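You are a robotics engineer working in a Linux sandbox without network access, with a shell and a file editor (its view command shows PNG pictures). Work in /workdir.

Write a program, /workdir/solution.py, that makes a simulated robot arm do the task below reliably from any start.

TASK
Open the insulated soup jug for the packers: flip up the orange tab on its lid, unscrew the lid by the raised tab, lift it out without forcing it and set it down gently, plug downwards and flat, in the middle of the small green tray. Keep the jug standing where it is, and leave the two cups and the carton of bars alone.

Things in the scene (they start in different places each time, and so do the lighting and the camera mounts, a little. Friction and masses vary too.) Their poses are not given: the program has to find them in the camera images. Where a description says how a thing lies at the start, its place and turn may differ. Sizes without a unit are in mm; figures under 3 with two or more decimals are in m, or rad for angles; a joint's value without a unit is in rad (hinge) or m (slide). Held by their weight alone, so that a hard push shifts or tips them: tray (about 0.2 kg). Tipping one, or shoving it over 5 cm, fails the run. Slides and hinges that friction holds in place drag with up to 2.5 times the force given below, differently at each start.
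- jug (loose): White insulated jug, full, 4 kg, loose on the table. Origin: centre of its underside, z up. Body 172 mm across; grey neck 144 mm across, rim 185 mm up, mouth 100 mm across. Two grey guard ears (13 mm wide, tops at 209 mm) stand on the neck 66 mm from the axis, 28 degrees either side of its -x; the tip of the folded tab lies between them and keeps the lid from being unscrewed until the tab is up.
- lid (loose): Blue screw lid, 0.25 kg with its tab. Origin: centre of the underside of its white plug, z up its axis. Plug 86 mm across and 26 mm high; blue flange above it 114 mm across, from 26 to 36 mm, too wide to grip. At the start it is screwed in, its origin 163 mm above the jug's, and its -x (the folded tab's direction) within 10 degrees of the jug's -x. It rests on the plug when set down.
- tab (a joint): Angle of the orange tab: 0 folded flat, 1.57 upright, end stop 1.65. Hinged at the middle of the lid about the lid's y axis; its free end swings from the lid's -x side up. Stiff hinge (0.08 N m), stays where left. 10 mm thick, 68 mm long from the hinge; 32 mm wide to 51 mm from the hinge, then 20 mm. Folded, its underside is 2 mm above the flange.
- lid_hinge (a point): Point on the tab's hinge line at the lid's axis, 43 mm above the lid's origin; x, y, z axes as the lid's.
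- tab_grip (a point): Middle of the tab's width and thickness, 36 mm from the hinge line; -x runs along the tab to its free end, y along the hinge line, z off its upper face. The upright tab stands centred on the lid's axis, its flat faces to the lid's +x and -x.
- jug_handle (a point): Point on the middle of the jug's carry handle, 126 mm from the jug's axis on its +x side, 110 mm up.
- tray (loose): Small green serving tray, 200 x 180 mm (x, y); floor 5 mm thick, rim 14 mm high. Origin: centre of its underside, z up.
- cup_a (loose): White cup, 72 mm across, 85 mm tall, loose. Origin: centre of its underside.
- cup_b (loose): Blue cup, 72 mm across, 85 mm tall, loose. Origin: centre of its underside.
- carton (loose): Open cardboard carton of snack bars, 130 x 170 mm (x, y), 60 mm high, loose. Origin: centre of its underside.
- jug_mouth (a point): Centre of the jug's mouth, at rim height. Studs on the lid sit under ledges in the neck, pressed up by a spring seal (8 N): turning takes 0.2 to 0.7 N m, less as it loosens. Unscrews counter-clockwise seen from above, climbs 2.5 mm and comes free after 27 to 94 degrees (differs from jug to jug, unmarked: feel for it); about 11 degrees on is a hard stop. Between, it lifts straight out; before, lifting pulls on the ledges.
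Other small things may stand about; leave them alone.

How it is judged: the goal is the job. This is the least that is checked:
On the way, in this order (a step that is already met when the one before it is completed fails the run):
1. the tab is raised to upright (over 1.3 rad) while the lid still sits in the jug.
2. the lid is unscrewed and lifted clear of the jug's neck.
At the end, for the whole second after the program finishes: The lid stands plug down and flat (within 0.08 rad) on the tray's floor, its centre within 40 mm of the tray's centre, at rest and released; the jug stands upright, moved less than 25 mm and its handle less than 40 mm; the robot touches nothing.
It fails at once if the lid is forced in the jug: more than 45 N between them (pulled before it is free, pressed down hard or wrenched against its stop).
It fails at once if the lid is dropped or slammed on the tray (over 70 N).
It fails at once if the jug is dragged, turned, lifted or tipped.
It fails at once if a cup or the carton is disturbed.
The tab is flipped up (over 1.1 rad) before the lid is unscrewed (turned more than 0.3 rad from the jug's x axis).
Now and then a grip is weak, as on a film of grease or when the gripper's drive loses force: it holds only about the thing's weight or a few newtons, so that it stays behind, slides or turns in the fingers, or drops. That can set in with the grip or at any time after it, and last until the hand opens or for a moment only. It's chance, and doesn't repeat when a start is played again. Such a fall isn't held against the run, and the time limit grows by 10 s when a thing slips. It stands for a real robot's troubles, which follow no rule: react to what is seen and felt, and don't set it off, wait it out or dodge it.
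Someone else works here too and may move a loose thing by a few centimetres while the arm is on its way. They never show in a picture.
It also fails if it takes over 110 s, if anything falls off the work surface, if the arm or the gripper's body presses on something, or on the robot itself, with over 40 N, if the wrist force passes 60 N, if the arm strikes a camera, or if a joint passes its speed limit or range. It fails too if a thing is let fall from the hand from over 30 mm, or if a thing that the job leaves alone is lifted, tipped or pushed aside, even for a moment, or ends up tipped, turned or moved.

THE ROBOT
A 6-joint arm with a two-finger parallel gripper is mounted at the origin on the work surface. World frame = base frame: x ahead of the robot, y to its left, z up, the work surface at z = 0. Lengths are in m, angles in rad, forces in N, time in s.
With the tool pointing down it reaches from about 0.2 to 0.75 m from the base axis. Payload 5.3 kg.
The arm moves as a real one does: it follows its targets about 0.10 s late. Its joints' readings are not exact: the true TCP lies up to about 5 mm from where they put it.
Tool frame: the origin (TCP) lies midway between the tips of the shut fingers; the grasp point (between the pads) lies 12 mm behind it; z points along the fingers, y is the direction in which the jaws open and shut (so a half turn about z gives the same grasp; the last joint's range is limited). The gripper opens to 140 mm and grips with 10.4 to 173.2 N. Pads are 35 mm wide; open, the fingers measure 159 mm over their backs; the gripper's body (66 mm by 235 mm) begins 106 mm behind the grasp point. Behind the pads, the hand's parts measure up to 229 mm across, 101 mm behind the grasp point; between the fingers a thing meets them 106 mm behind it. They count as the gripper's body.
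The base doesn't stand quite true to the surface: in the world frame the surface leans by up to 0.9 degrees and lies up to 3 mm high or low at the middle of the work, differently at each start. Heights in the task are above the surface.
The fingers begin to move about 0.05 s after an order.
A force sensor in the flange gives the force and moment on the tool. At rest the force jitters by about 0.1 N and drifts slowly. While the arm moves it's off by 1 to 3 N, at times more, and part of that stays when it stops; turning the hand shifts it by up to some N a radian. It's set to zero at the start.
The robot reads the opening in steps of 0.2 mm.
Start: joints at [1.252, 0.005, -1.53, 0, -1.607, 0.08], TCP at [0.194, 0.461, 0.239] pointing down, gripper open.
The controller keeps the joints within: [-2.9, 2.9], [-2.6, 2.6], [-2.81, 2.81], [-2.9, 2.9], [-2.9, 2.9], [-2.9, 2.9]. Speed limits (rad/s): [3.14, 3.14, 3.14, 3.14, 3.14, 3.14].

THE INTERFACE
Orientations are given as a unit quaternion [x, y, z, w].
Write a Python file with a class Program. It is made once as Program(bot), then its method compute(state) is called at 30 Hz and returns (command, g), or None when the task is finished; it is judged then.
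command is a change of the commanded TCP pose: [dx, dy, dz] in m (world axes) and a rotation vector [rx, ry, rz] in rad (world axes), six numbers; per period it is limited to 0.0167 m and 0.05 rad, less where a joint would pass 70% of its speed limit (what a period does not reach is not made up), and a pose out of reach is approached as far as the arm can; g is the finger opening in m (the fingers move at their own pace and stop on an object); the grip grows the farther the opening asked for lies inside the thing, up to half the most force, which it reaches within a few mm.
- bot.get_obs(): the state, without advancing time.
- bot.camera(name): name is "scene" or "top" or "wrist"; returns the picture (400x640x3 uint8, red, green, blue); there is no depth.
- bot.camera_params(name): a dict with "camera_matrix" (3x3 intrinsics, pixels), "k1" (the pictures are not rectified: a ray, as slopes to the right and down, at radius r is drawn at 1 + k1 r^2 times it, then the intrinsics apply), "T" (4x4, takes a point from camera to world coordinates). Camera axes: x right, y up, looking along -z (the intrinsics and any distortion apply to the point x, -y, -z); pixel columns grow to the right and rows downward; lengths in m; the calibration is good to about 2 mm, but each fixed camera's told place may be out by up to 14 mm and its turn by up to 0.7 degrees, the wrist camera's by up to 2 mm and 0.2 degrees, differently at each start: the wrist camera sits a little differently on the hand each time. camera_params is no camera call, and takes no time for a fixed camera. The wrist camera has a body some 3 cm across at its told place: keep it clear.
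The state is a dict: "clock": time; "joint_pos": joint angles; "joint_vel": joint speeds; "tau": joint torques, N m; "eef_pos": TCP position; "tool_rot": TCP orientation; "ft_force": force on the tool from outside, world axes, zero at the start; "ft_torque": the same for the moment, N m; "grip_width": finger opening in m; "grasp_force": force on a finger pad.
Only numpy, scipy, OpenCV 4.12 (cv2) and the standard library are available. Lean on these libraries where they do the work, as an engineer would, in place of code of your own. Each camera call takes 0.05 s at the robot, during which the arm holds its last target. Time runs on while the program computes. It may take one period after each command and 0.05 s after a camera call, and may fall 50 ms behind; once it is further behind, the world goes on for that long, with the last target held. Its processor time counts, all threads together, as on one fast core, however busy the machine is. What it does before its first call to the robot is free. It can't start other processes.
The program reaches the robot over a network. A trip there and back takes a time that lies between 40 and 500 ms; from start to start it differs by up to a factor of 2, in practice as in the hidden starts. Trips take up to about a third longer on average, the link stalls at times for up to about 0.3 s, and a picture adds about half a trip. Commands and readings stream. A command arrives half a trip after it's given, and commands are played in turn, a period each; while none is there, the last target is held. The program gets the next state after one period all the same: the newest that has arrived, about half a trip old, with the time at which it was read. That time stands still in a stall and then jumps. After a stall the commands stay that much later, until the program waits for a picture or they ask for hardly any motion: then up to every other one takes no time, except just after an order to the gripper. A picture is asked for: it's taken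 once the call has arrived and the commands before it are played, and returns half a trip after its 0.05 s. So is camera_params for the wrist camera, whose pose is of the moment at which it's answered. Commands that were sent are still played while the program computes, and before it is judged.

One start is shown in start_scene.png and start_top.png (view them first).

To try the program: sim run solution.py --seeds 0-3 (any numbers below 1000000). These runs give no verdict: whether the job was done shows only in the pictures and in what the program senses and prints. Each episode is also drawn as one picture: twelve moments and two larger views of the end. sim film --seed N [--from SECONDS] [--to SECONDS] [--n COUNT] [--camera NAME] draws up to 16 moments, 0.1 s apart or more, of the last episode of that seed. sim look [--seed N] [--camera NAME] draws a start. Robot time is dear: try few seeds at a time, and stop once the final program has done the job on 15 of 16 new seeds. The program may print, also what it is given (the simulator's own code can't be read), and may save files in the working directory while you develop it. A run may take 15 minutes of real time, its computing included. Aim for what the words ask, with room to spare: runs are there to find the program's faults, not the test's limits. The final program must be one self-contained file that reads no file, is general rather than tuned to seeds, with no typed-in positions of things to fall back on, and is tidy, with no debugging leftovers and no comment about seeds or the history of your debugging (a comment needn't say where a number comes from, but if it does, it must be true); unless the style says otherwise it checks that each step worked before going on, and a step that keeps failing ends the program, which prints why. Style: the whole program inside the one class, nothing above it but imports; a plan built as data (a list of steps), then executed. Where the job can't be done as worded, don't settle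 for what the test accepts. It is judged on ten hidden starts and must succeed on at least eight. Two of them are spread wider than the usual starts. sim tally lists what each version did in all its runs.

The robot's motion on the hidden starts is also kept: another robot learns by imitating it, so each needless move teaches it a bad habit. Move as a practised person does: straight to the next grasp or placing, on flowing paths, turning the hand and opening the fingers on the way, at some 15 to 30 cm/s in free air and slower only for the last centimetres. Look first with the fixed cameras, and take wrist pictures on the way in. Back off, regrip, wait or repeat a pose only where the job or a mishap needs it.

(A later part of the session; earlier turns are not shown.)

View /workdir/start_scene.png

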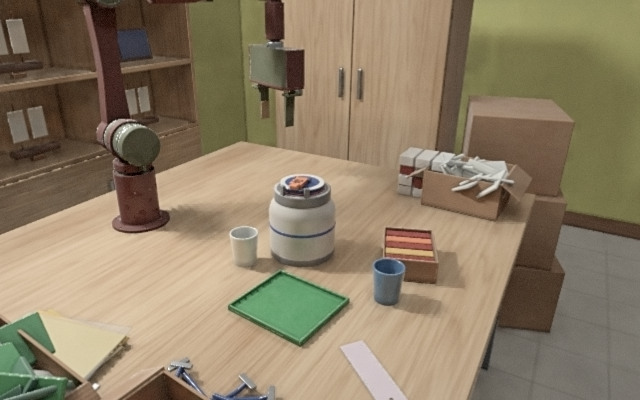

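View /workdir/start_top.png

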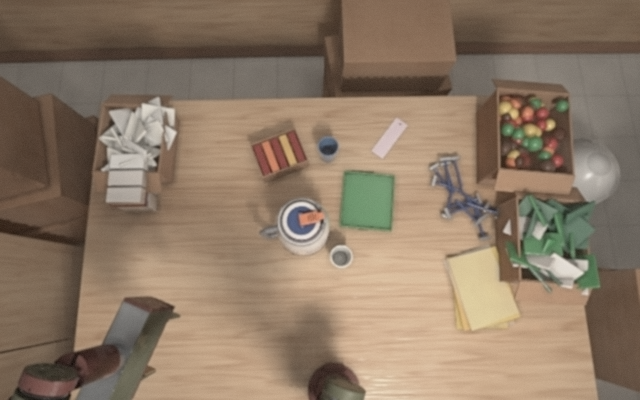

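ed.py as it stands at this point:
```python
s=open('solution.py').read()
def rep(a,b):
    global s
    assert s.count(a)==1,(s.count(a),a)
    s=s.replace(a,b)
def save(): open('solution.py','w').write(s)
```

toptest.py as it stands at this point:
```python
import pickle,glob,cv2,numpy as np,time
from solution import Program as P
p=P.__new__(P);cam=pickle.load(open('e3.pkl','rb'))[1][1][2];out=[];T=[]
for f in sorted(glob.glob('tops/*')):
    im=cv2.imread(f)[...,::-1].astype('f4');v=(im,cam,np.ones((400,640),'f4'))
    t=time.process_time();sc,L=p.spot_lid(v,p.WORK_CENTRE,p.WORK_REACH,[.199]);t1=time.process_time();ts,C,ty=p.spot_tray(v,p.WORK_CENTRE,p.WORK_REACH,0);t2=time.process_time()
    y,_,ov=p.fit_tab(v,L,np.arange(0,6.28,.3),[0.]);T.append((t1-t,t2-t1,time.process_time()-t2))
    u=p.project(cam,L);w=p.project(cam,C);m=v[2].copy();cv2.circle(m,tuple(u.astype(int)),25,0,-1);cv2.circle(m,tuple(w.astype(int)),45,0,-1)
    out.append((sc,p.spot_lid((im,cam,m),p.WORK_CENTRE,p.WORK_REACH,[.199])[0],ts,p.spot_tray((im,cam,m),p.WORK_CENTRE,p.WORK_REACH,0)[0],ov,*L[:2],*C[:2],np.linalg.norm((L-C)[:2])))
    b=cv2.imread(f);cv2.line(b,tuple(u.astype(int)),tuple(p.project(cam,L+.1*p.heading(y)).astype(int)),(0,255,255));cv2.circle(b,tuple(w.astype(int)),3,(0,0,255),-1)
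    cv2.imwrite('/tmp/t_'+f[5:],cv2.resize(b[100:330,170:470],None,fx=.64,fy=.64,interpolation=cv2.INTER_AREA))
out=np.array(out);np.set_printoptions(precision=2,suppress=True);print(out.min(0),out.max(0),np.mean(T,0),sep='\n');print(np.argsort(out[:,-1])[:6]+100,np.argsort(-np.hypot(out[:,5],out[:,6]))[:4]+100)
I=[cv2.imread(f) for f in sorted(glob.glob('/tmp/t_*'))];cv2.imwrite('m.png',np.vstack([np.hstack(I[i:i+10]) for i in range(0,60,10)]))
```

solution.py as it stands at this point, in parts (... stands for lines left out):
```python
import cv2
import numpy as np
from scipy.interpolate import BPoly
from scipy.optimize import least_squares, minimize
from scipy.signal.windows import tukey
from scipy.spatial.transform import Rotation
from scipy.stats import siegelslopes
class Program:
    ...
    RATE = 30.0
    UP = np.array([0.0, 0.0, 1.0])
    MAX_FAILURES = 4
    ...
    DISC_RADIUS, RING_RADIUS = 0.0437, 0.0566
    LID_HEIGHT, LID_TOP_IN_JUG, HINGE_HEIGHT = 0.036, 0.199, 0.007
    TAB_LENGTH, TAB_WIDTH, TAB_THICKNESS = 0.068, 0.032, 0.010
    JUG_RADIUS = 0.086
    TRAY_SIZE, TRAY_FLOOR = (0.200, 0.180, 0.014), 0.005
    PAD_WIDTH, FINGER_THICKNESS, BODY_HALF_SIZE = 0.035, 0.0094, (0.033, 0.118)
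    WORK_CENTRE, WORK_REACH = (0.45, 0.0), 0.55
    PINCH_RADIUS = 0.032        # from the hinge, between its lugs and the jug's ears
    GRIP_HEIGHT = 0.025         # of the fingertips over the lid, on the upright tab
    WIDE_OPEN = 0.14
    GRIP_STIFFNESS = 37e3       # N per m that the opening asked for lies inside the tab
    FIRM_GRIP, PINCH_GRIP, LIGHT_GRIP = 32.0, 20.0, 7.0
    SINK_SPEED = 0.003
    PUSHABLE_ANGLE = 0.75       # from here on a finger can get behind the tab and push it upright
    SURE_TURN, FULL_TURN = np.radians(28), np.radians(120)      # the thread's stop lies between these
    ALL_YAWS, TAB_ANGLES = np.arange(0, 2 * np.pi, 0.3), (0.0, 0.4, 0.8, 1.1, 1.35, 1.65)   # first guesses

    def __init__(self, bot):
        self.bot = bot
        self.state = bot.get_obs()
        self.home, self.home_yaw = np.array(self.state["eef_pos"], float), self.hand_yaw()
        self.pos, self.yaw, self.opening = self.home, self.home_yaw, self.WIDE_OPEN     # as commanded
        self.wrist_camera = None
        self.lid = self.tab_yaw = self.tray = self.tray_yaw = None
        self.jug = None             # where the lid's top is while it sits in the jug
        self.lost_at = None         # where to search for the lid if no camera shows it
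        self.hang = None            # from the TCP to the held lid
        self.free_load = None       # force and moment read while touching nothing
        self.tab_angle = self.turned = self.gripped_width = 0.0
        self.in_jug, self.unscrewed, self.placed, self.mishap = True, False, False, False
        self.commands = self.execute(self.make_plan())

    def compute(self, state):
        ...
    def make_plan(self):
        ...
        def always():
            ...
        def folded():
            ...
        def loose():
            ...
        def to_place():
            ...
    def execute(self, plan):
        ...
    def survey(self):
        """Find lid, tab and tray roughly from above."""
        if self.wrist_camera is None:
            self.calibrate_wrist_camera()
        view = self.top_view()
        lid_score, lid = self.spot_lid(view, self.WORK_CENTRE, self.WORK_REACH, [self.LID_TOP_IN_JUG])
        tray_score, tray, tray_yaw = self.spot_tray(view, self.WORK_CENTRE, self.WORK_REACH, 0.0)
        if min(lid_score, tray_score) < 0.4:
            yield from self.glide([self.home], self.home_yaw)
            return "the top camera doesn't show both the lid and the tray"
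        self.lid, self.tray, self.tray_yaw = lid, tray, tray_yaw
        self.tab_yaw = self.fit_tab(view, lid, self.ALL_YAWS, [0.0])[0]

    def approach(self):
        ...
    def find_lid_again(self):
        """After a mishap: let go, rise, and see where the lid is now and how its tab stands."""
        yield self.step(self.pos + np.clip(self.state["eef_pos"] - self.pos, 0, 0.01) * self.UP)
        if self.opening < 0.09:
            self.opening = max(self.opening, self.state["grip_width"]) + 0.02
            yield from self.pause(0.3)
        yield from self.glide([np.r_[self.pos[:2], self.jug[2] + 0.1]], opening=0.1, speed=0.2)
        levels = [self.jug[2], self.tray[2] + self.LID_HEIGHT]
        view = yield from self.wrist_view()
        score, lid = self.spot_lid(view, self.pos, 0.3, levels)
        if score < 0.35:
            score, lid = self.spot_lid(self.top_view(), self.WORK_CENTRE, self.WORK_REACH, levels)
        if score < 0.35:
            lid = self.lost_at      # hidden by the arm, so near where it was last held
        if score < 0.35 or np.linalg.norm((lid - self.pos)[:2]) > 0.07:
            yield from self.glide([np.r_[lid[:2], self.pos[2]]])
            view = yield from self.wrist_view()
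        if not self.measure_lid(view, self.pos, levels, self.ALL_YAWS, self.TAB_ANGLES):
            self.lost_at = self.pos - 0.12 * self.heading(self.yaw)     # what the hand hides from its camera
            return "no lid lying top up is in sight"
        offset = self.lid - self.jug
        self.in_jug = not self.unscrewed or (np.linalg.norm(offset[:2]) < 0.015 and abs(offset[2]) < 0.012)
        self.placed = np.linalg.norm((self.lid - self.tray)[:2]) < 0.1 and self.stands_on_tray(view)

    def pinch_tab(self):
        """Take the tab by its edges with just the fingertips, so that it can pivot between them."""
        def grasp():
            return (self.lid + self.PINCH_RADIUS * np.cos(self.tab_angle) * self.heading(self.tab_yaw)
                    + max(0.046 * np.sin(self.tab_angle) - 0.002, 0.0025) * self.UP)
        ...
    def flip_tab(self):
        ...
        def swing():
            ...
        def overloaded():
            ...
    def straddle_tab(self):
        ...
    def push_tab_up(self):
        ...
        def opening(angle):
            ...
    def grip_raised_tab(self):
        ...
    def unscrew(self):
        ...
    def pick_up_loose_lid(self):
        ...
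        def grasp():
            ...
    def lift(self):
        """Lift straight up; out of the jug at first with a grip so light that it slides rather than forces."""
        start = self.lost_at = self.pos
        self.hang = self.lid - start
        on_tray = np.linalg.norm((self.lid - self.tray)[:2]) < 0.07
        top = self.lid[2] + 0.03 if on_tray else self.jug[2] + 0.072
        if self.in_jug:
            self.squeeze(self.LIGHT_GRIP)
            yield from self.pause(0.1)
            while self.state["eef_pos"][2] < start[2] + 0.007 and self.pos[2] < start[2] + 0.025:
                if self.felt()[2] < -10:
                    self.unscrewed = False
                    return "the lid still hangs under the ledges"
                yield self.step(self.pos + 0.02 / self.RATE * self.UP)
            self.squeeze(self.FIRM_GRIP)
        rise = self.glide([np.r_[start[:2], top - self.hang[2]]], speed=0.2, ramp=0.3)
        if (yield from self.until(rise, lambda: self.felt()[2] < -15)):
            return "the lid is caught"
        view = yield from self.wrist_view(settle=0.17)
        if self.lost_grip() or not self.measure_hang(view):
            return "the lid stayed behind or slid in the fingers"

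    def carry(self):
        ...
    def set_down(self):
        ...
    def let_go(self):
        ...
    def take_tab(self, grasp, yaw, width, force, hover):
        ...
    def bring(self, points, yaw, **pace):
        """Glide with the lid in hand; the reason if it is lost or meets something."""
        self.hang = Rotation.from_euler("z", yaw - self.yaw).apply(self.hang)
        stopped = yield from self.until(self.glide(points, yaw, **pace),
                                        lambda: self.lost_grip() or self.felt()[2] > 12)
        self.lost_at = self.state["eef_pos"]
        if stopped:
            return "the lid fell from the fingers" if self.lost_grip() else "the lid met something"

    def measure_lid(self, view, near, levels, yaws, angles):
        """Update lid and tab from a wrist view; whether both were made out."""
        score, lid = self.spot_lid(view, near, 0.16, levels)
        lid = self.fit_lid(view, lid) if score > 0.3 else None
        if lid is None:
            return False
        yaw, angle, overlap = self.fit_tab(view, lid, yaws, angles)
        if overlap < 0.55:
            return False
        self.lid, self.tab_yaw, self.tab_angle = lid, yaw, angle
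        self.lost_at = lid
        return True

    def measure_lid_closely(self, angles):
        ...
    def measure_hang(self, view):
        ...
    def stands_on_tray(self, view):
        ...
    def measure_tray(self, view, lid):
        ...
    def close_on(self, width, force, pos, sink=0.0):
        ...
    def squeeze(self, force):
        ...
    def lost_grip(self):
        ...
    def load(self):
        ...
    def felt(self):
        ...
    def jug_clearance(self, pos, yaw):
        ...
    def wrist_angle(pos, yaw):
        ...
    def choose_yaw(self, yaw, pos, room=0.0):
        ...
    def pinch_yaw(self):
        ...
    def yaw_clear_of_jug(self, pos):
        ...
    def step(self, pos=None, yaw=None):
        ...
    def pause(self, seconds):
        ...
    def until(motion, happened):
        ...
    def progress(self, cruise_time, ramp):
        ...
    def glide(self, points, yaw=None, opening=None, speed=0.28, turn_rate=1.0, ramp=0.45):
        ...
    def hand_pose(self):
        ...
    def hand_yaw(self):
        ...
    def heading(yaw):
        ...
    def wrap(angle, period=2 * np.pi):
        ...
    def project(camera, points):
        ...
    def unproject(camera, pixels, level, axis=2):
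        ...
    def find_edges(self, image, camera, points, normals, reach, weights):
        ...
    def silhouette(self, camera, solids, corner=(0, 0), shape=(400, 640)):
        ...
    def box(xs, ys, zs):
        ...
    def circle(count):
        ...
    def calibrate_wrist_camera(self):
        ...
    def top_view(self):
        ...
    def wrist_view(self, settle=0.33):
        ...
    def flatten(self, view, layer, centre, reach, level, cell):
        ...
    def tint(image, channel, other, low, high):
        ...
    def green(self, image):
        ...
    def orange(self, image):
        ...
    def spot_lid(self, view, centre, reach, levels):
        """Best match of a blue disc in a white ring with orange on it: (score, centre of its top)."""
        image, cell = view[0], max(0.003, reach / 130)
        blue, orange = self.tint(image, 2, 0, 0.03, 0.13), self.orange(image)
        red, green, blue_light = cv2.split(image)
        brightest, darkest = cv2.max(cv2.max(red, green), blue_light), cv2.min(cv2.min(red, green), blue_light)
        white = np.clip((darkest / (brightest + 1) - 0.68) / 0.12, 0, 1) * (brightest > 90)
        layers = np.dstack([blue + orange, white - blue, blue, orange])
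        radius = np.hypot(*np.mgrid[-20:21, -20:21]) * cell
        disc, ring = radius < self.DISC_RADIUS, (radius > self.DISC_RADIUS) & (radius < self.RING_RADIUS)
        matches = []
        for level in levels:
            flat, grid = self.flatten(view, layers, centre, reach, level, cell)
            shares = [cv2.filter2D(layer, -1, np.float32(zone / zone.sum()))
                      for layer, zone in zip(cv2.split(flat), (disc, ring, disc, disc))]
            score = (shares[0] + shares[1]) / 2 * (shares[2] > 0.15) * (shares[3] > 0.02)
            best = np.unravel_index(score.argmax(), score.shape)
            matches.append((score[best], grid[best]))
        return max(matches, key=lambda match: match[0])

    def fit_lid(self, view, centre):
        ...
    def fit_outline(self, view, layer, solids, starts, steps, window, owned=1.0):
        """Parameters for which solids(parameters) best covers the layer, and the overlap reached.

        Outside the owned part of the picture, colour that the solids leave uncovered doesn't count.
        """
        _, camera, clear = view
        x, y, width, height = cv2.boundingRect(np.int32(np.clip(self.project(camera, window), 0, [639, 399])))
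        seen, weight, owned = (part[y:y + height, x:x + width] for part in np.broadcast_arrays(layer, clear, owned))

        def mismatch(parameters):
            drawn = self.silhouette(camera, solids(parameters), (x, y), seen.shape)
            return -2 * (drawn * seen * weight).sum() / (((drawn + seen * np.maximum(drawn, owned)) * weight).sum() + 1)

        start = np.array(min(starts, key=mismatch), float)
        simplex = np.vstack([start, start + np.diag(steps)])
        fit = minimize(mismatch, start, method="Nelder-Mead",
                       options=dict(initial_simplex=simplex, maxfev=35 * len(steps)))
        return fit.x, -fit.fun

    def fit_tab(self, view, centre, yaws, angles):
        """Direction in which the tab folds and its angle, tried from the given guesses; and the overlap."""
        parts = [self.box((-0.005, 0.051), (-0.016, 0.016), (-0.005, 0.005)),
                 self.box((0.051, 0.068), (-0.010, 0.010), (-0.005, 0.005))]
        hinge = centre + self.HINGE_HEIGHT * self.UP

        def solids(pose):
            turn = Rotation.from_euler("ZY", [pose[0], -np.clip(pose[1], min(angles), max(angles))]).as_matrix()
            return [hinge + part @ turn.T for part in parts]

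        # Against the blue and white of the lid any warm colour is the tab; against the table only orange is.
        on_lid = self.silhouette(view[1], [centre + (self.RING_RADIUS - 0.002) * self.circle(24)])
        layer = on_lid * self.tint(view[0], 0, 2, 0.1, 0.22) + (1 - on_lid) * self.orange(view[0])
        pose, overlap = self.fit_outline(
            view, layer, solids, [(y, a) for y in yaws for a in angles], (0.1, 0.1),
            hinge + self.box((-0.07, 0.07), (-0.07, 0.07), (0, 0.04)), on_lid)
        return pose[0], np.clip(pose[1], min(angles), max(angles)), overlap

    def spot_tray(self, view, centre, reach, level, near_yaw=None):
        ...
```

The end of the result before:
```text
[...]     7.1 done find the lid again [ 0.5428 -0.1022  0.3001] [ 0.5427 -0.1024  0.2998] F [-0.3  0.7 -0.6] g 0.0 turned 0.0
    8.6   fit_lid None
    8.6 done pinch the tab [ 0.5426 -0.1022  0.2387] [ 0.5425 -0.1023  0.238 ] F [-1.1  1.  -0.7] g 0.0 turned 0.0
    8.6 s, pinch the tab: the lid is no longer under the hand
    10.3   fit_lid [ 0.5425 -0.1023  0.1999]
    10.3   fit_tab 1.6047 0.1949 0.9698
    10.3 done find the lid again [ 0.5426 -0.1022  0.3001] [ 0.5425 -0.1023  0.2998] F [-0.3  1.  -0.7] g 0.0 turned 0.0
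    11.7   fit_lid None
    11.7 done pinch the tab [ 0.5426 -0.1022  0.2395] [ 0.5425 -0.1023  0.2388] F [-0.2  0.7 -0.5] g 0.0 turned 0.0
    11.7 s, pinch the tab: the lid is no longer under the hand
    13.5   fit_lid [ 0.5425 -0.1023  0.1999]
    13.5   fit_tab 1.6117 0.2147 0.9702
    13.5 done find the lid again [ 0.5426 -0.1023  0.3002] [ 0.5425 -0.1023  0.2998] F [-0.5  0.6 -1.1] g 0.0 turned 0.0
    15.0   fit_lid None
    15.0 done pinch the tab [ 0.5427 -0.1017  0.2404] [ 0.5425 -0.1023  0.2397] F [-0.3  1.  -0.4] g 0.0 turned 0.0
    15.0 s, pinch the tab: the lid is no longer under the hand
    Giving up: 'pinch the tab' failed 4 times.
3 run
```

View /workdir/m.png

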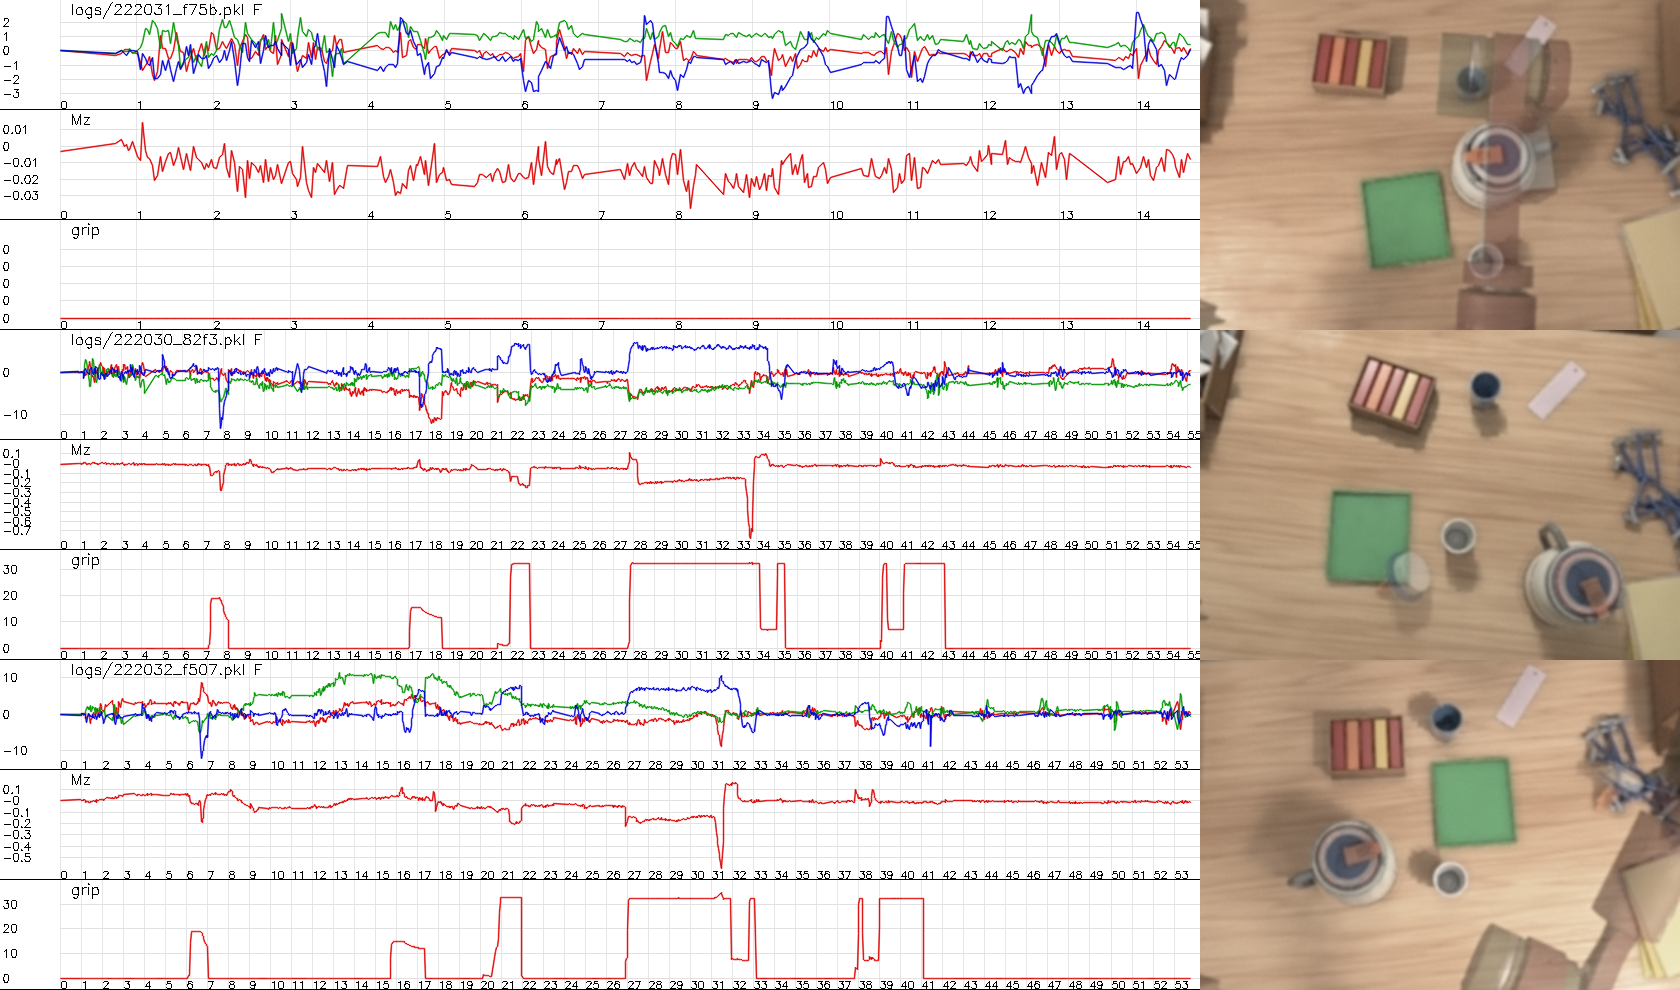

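```bash
cd /workdir; python3 -c "
import pickle,cv2,numpy as np
L=lambda f:[x[1][...,::-1] for x in pickle.load(open('logs/'+f+'.pkl','rb'))[1] if x[0]=='wrist']
a,b,c=L('222031_f75b'),L('222030_82f3'),L('222032_f507')
cv2.imwrite('m.png',np.vstack([np.hstack([a[1],a[2]]),np.hstack([b[13],b[14]]),np.hstack([c[9],c[10]])]))"; sim film --seed 7 --from 42.8 --to 44.5 --n 12
```

View /workdir/m.png

```text
picture: /workdir/pics/part_0_7.png
```

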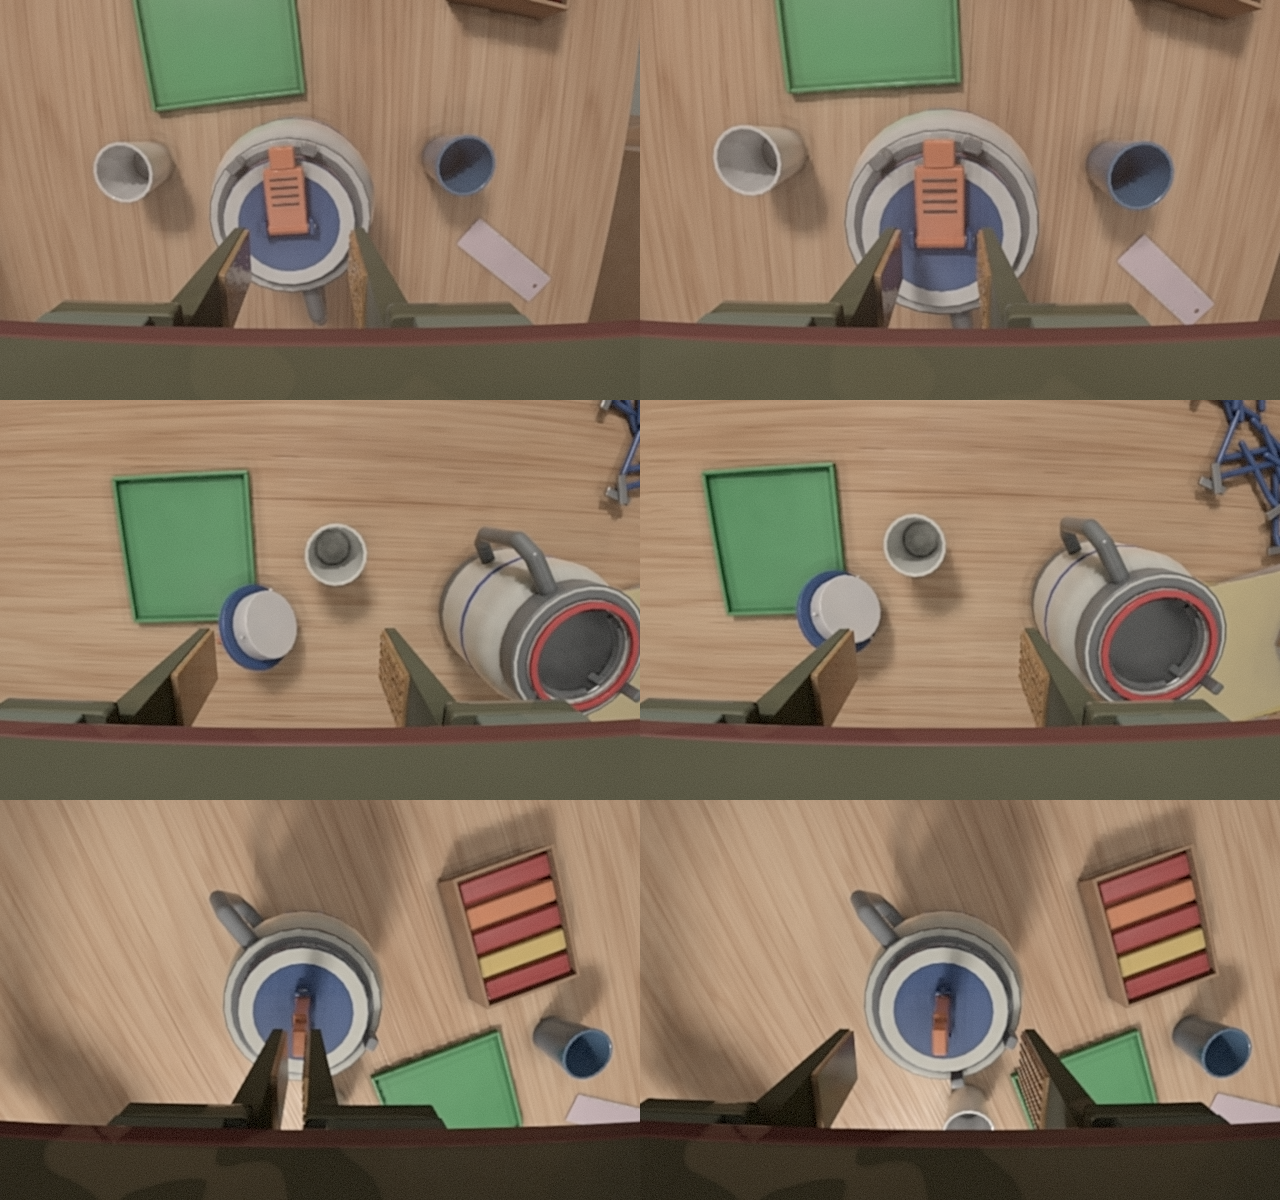

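View /workdir/pics/part_0_7.png

```bash
cd /workdir; cat > off.py <<'E'
import pickle,cv2,numpy as np
from solution import Program as P
np.set_printoptions(precision=4,suppress=True,linewidth=200)
def views(f):
    log,pics,wc=pickle.load(open(f,'rb'));p=P.__new__(P);p.wrist_camera=wc;out=[]
    for n,im,_,o in pics:
        if n!='wrist':continue
        class B:
            camera=staticmethod(lambda n:im);get_obs=staticmethod(lambda:o)
        p.bot=B
        try: next(p.wrist_view(0))
        except StopIteration as e: out.append((e.value,o))
    return p,out
if __name__=='__main__':
    p,V=views('logs/222031_f75b.pkl');v=V[2][0];L=np.array([.5427,-.1024,.1998])
    print(p.spot_lid(v,L,.16,[L[2]]),p.fit_lid(v,L))
    import solution;ls=solution.least_squares
    def spy(*a,**k): r=ls(*a,**k);print(r.x,len(r.fun),np.median(abs(r.fun)));return r
    solution.least_squares=spy;p.fit_lid(v,p.spot_lid(v,L,.16,[L[2]])[1])
E
python3 off.py
```

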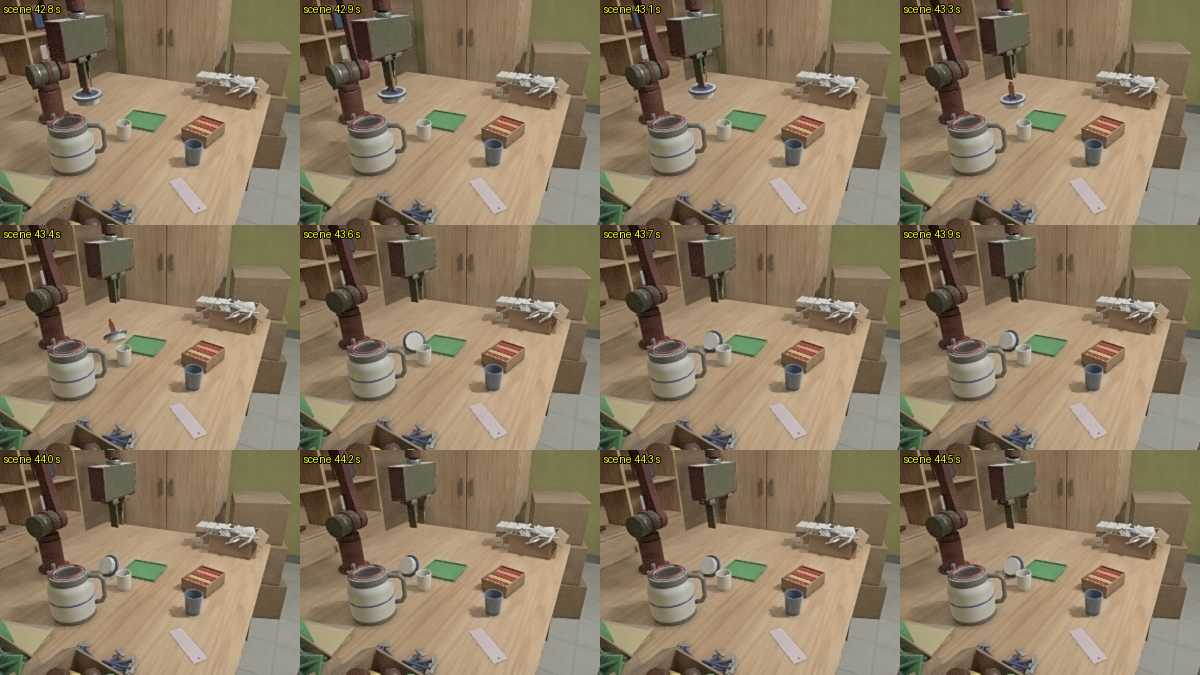

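```text
(np.float32(0.5761726), array([ 0.5417, -0.0764,  0.1998])) [ 0.5425 -0.1023  0.1996]
[ 0.542  -0.0751  0.1998] 40 0.002271512665291551
```

```bash
cd /workdir; python3 - <<'E'
from ed import *
import ed
a=ed.s.index("        view = yield from self.wrist_view()\n        score, lid = self.spot_lid(view, self.pos, 0.3, levels)");b=ed.s.index("        offset = self.lid - self.jug")
rep(ed.s[a:b],'''        view = yield from self.wrist_view()
        score, lid = self.spot_lid(view, self.pos, 0.3, levels)
        for viewpoint in (self.pos, self.home):     # from home the arm hides nothing from the top camera
            if score < self.LID_MATCH:
                yield from self.glide([np.r_[viewpoint[:2], self.pos[2]]], self.choose_yaw(self.yaw, viewpoint))
                score, lid = self.spot_lid(self.top_view(), self.WORK_CENTRE, self.WORK_REACH, levels)
        if score < self.LID_MATCH or not 0.22 < np.linalg.norm(lid[:2]) < 0.76:
            return "no lid lying top up is in sight and in reach"
        if np.linalg.norm((lid - self.pos)[:2]) > 0.07:
            yield from self.glide([np.r_[lid[:2], self.pos[2]]], self.choose_yaw(self.yaw, lid))
            view = yield from self.wrist_view()
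        if not self.measure_lid(view, lid, levels, self.ALL_YAWS, self.TAB_ANGLES):
            return "the lid and its tab can't be made out"
''')
rep("        self.lost_at = None         # where to search for the lid if no camera shows it\n","")
rep("start = self.lost_at = self.pos","start = self.pos")
rep('''        stopped = yield from self.until(self.glide(points, yaw, **pace),
                                        lambda: self.lost_grip() or self.felt()[2] > 12)
        self.lost_at = self.state["eef_pos"]
        if stopped:
''','''        if (yield from self.until(self.glide(points, yaw, **pace), lambda: self.lost_grip() or self.felt()[2] > 12)):
''')
rep("        self.lost_at = lid\n","")
rep('''        score, lid = self.spot_lid(view, near, 0.16, levels)
        lid = self.fit_lid(view, lid) if score > 0.3 else None
        if lid is None:
            return False
''','''        score, lid = self.spot_lid(view, near, 0.16, levels)
        lid = self.fit_lid(view, lid) if score > self.LID_MATCH else None
        lid = self.fit_lid(view, near) if lid is None else lid
        if lid is None:
            return False
''')
rep("if min(lid_score, tray_score) < 0.4:","if lid_score < self.LID_MATCH or tray_score < 0.4:")
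rep("    ALL_YAWS, TAB","    LID_MATCH = 0.42            # least score at which spot_lid has found the lid\n    ALL_YAWS, TAB")
rep("(0.0, 0.4, 0.8, 1.1, 1.35, 1.65)   # first guesses","(0.0, 0.4, 0.8, 1.1, 1.35, 1.57)   # first guesses")
rep("layers = np.dstack([blue + orange, white - blue, blue, orange])","layers = np.dstack([blue + orange, white - blue, blue, orange, np.ones_like(blue)])")
rep('''            shares = [cv2.filter2D(layer, -1, np.float32(zone / zone.sum()))
                      for layer, zone in zip(cv2.split(flat), (disc, ring, disc, disc))]
            score = (shares[0] + shares[1]) / 2 * (shares[2] > 0.15) * (shares[3] > 0.02)
''','''            filled, framed, blue_share, orange_share, disc_seen, ring_seen = (
                cv2.filter2D(flat[..., layer], -1, np.float32(zone / zone.sum()))
                for layer, zone in ((0, disc), (1, ring), (2, disc), (3, disc), (4, disc), (4, ring)))
            score = (filled / np.maximum(disc_seen, 0.6) + framed / np.maximum(ring_seen, 0.6)) / 2
            score *= (blue_share > 0.15) & (orange_share > 0.02)
''')
rep('''        start = np.array(min(starts, key=mismatch), float)
        simplex = np.vstack([start, start + np.diag(steps)])
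        fit = minimize(mismatch, start, method="Nelder-Mead",
                       options=dict(initial_simplex=simplex, maxfev=35 * len(steps)))
''','''        fits = [minimize(mismatch, start, method="Nelder-Mead",
                         options=dict(initial_simplex=np.vstack([start, start + np.diag(steps)]),
                                      maxfev=35 * len(steps), xatol=min(steps) / 30, fatol=1e-3))
                for start in sorted(np.array(starts, float), key=mismatch)[:1 + len(starts) // 40]]
        fit = min(fits, key=lambda result: result.fun)
''')
rep('''        hinge = centre + self.HINGE_HEIGHT * self.UP
''','''        hinge = centre + self.HINGE_HEIGHT * self.UP
        limits = (angles[0], angles[0]) if len(angles) == 1 else (0.0, 1.7)
''')
rep("-np.clip(pose[1], min(angles), max(angles))]","-np.clip(pose[1], *limits)]")
rep("for a in angles], (0.1, 0.1),","for a in angles], (0.1, 0.05),")
rep("return pose[0], np.clip(pose[1], min(angles), max(angles)), overlap","return pose[0], np.clip(pose[1], *limits), overlap")
save()
E
cat > off2.py <<'E'
from off import *
import glob,os,time
for f in sorted(glob.glob('logs/*'),key=os.path.getmtime)[3:]:
    p,V=views(f);J=None;r=[]
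    for i,(v,o) in enumerate(V[1:]):
        if o['eef_pos'][2]<.21 or o['grip_width']<.02:continue
        sc,L=p.spot_lid(v,o['eef_pos'],.16,[.2]);F=p.fit_lid(v,L) if sc>0 else None
        r.append('%.2f/%s'%(sc,'-' if F is None else '%.0f'%(1e3*np.linalg.norm((F-L)[:2]))))
        if F is not None and ('82f3' in f or 'f507' in f) and i>5:
            t=time.process_time();a=p.fit_tab(v,F,p.ALL_YAWS,p.TAB_ANGLES);t=time.process_time()-t
            print('   ',i,'hand %.2f'%(p.wrap(np.arctan2(*v[1]['T'][[1,0],0]),np.pi)%np.pi),'yaw %.3f'%(a[0]%np.pi),np.round(a[1:],2),np.round(p.fit_tab(v,F,[a[0]+.1],p.TAB_ANGLES),3),round(t,2))
    print(f,*r)
E
python3 off2.py; python3 toptest.py
```

```text
logs/220882671.pkl 0.90/2 0.84/1 0.92/2
logs/221004880.pkl 0.88/1 0.80/2 0.91/1
logs/221005112.pkl 0.90/2 0.84/1 0.92/1
logs/221004874.pkl 0.89/1 0.82/1 0.90/2
logs/221004827.pkl 0.90/0 0.90/1 0.92/1
logs/221589549.pkl 0.90/0 0.81/2 0.89/1
logs/221590521.pkl 0.91/1 0.82/2 0.90/1
logs/221589473.pkl 0.89/2 0.82/2 0.93/1 0.92/2 0.91/1
logs/221589886.pkl 0.90/0 0.83/1 0.93/1 0.93/2 0.93/1 0.91/2 0.93/1 0.91/2
logs/221652336.pkl 0.89/1 0.81/2 0.93/1
logs/221661338.pkl 0.91/1 0.88/2 0.93/1 0.41/38 0.63/17 0.85/3
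logs/221933762.pkl 0.91/1 0.90/1 0.94/1
logs/221933352.pkl 0.90/0 0.81/2 0.91/1
logs/222031_f75b.pkl 0.86/0 0.78/2 0.86/1 0.79/2 0.86/2 0.79/2 0.86/2 0.79/3
    6 hand 0.97 yaw 0.803 [1.57 0.9 ] [3.944 1.567 0.903] 0.46
    7 hand 0.78 yaw 0.722 [1.57 0.93] [0.723 1.572 0.93 ] 1.08
    9 hand 1.65 yaw 1.596 [1.58 0.93] [1.598 1.576 0.933] 0.24
    10 hand 1.60 yaw 1.559 [1.57 0.94] [4.7   1.573 0.942] 0.4
logs/222030_82f3.pkl 0.89/2 0.88/2 0.87/1 0.88/2 0.86/1 0.93/1 0.93/2 0.94/1 0.93/2 0.95/1 -0.00/- 0.00/- 0.00/- 0.00/- 0.00/- 0.17/- 0.17/- -0.00/-
    6 hand 2.27 yaw 2.120 [1.57 0.88] [5.263 1.573 0.88 ] 0.36
    7 hand 2.12 yaw 2.064 [1.56 0.92] [5.206 1.563 0.922] 1.32
    9 hand 2.73 yaw 2.666 [1.57 0.88] [2.666 1.572 0.876] 0.61
    10 hand 2.67 yaw 2.590 [1.58 0.86] [5.729 1.582 0.863] 1.05
logs/222032_f507.pkl 0.90/1 0.91/1 0.90/1 0.91/1 0.93/1 0.94/1 0.94/1 0.96/1 0.94/1 0.95/1 0.06/- 0.00/- 0.00/- 0.00/- 0.00/- 0.00/- 0.00/- 0.31/-
[ 0.62  0.    0.7   0.    0.8   0.42 -0.3   0.37 -0.26  0.2 ]
[0.83 0.27 0.98 0.   0.92 0.71 0.32 0.69 0.33 0.6 ]
[0.26 0.17 0.03]
[117 113 147 139 158 108] [107 131 125 102]
```

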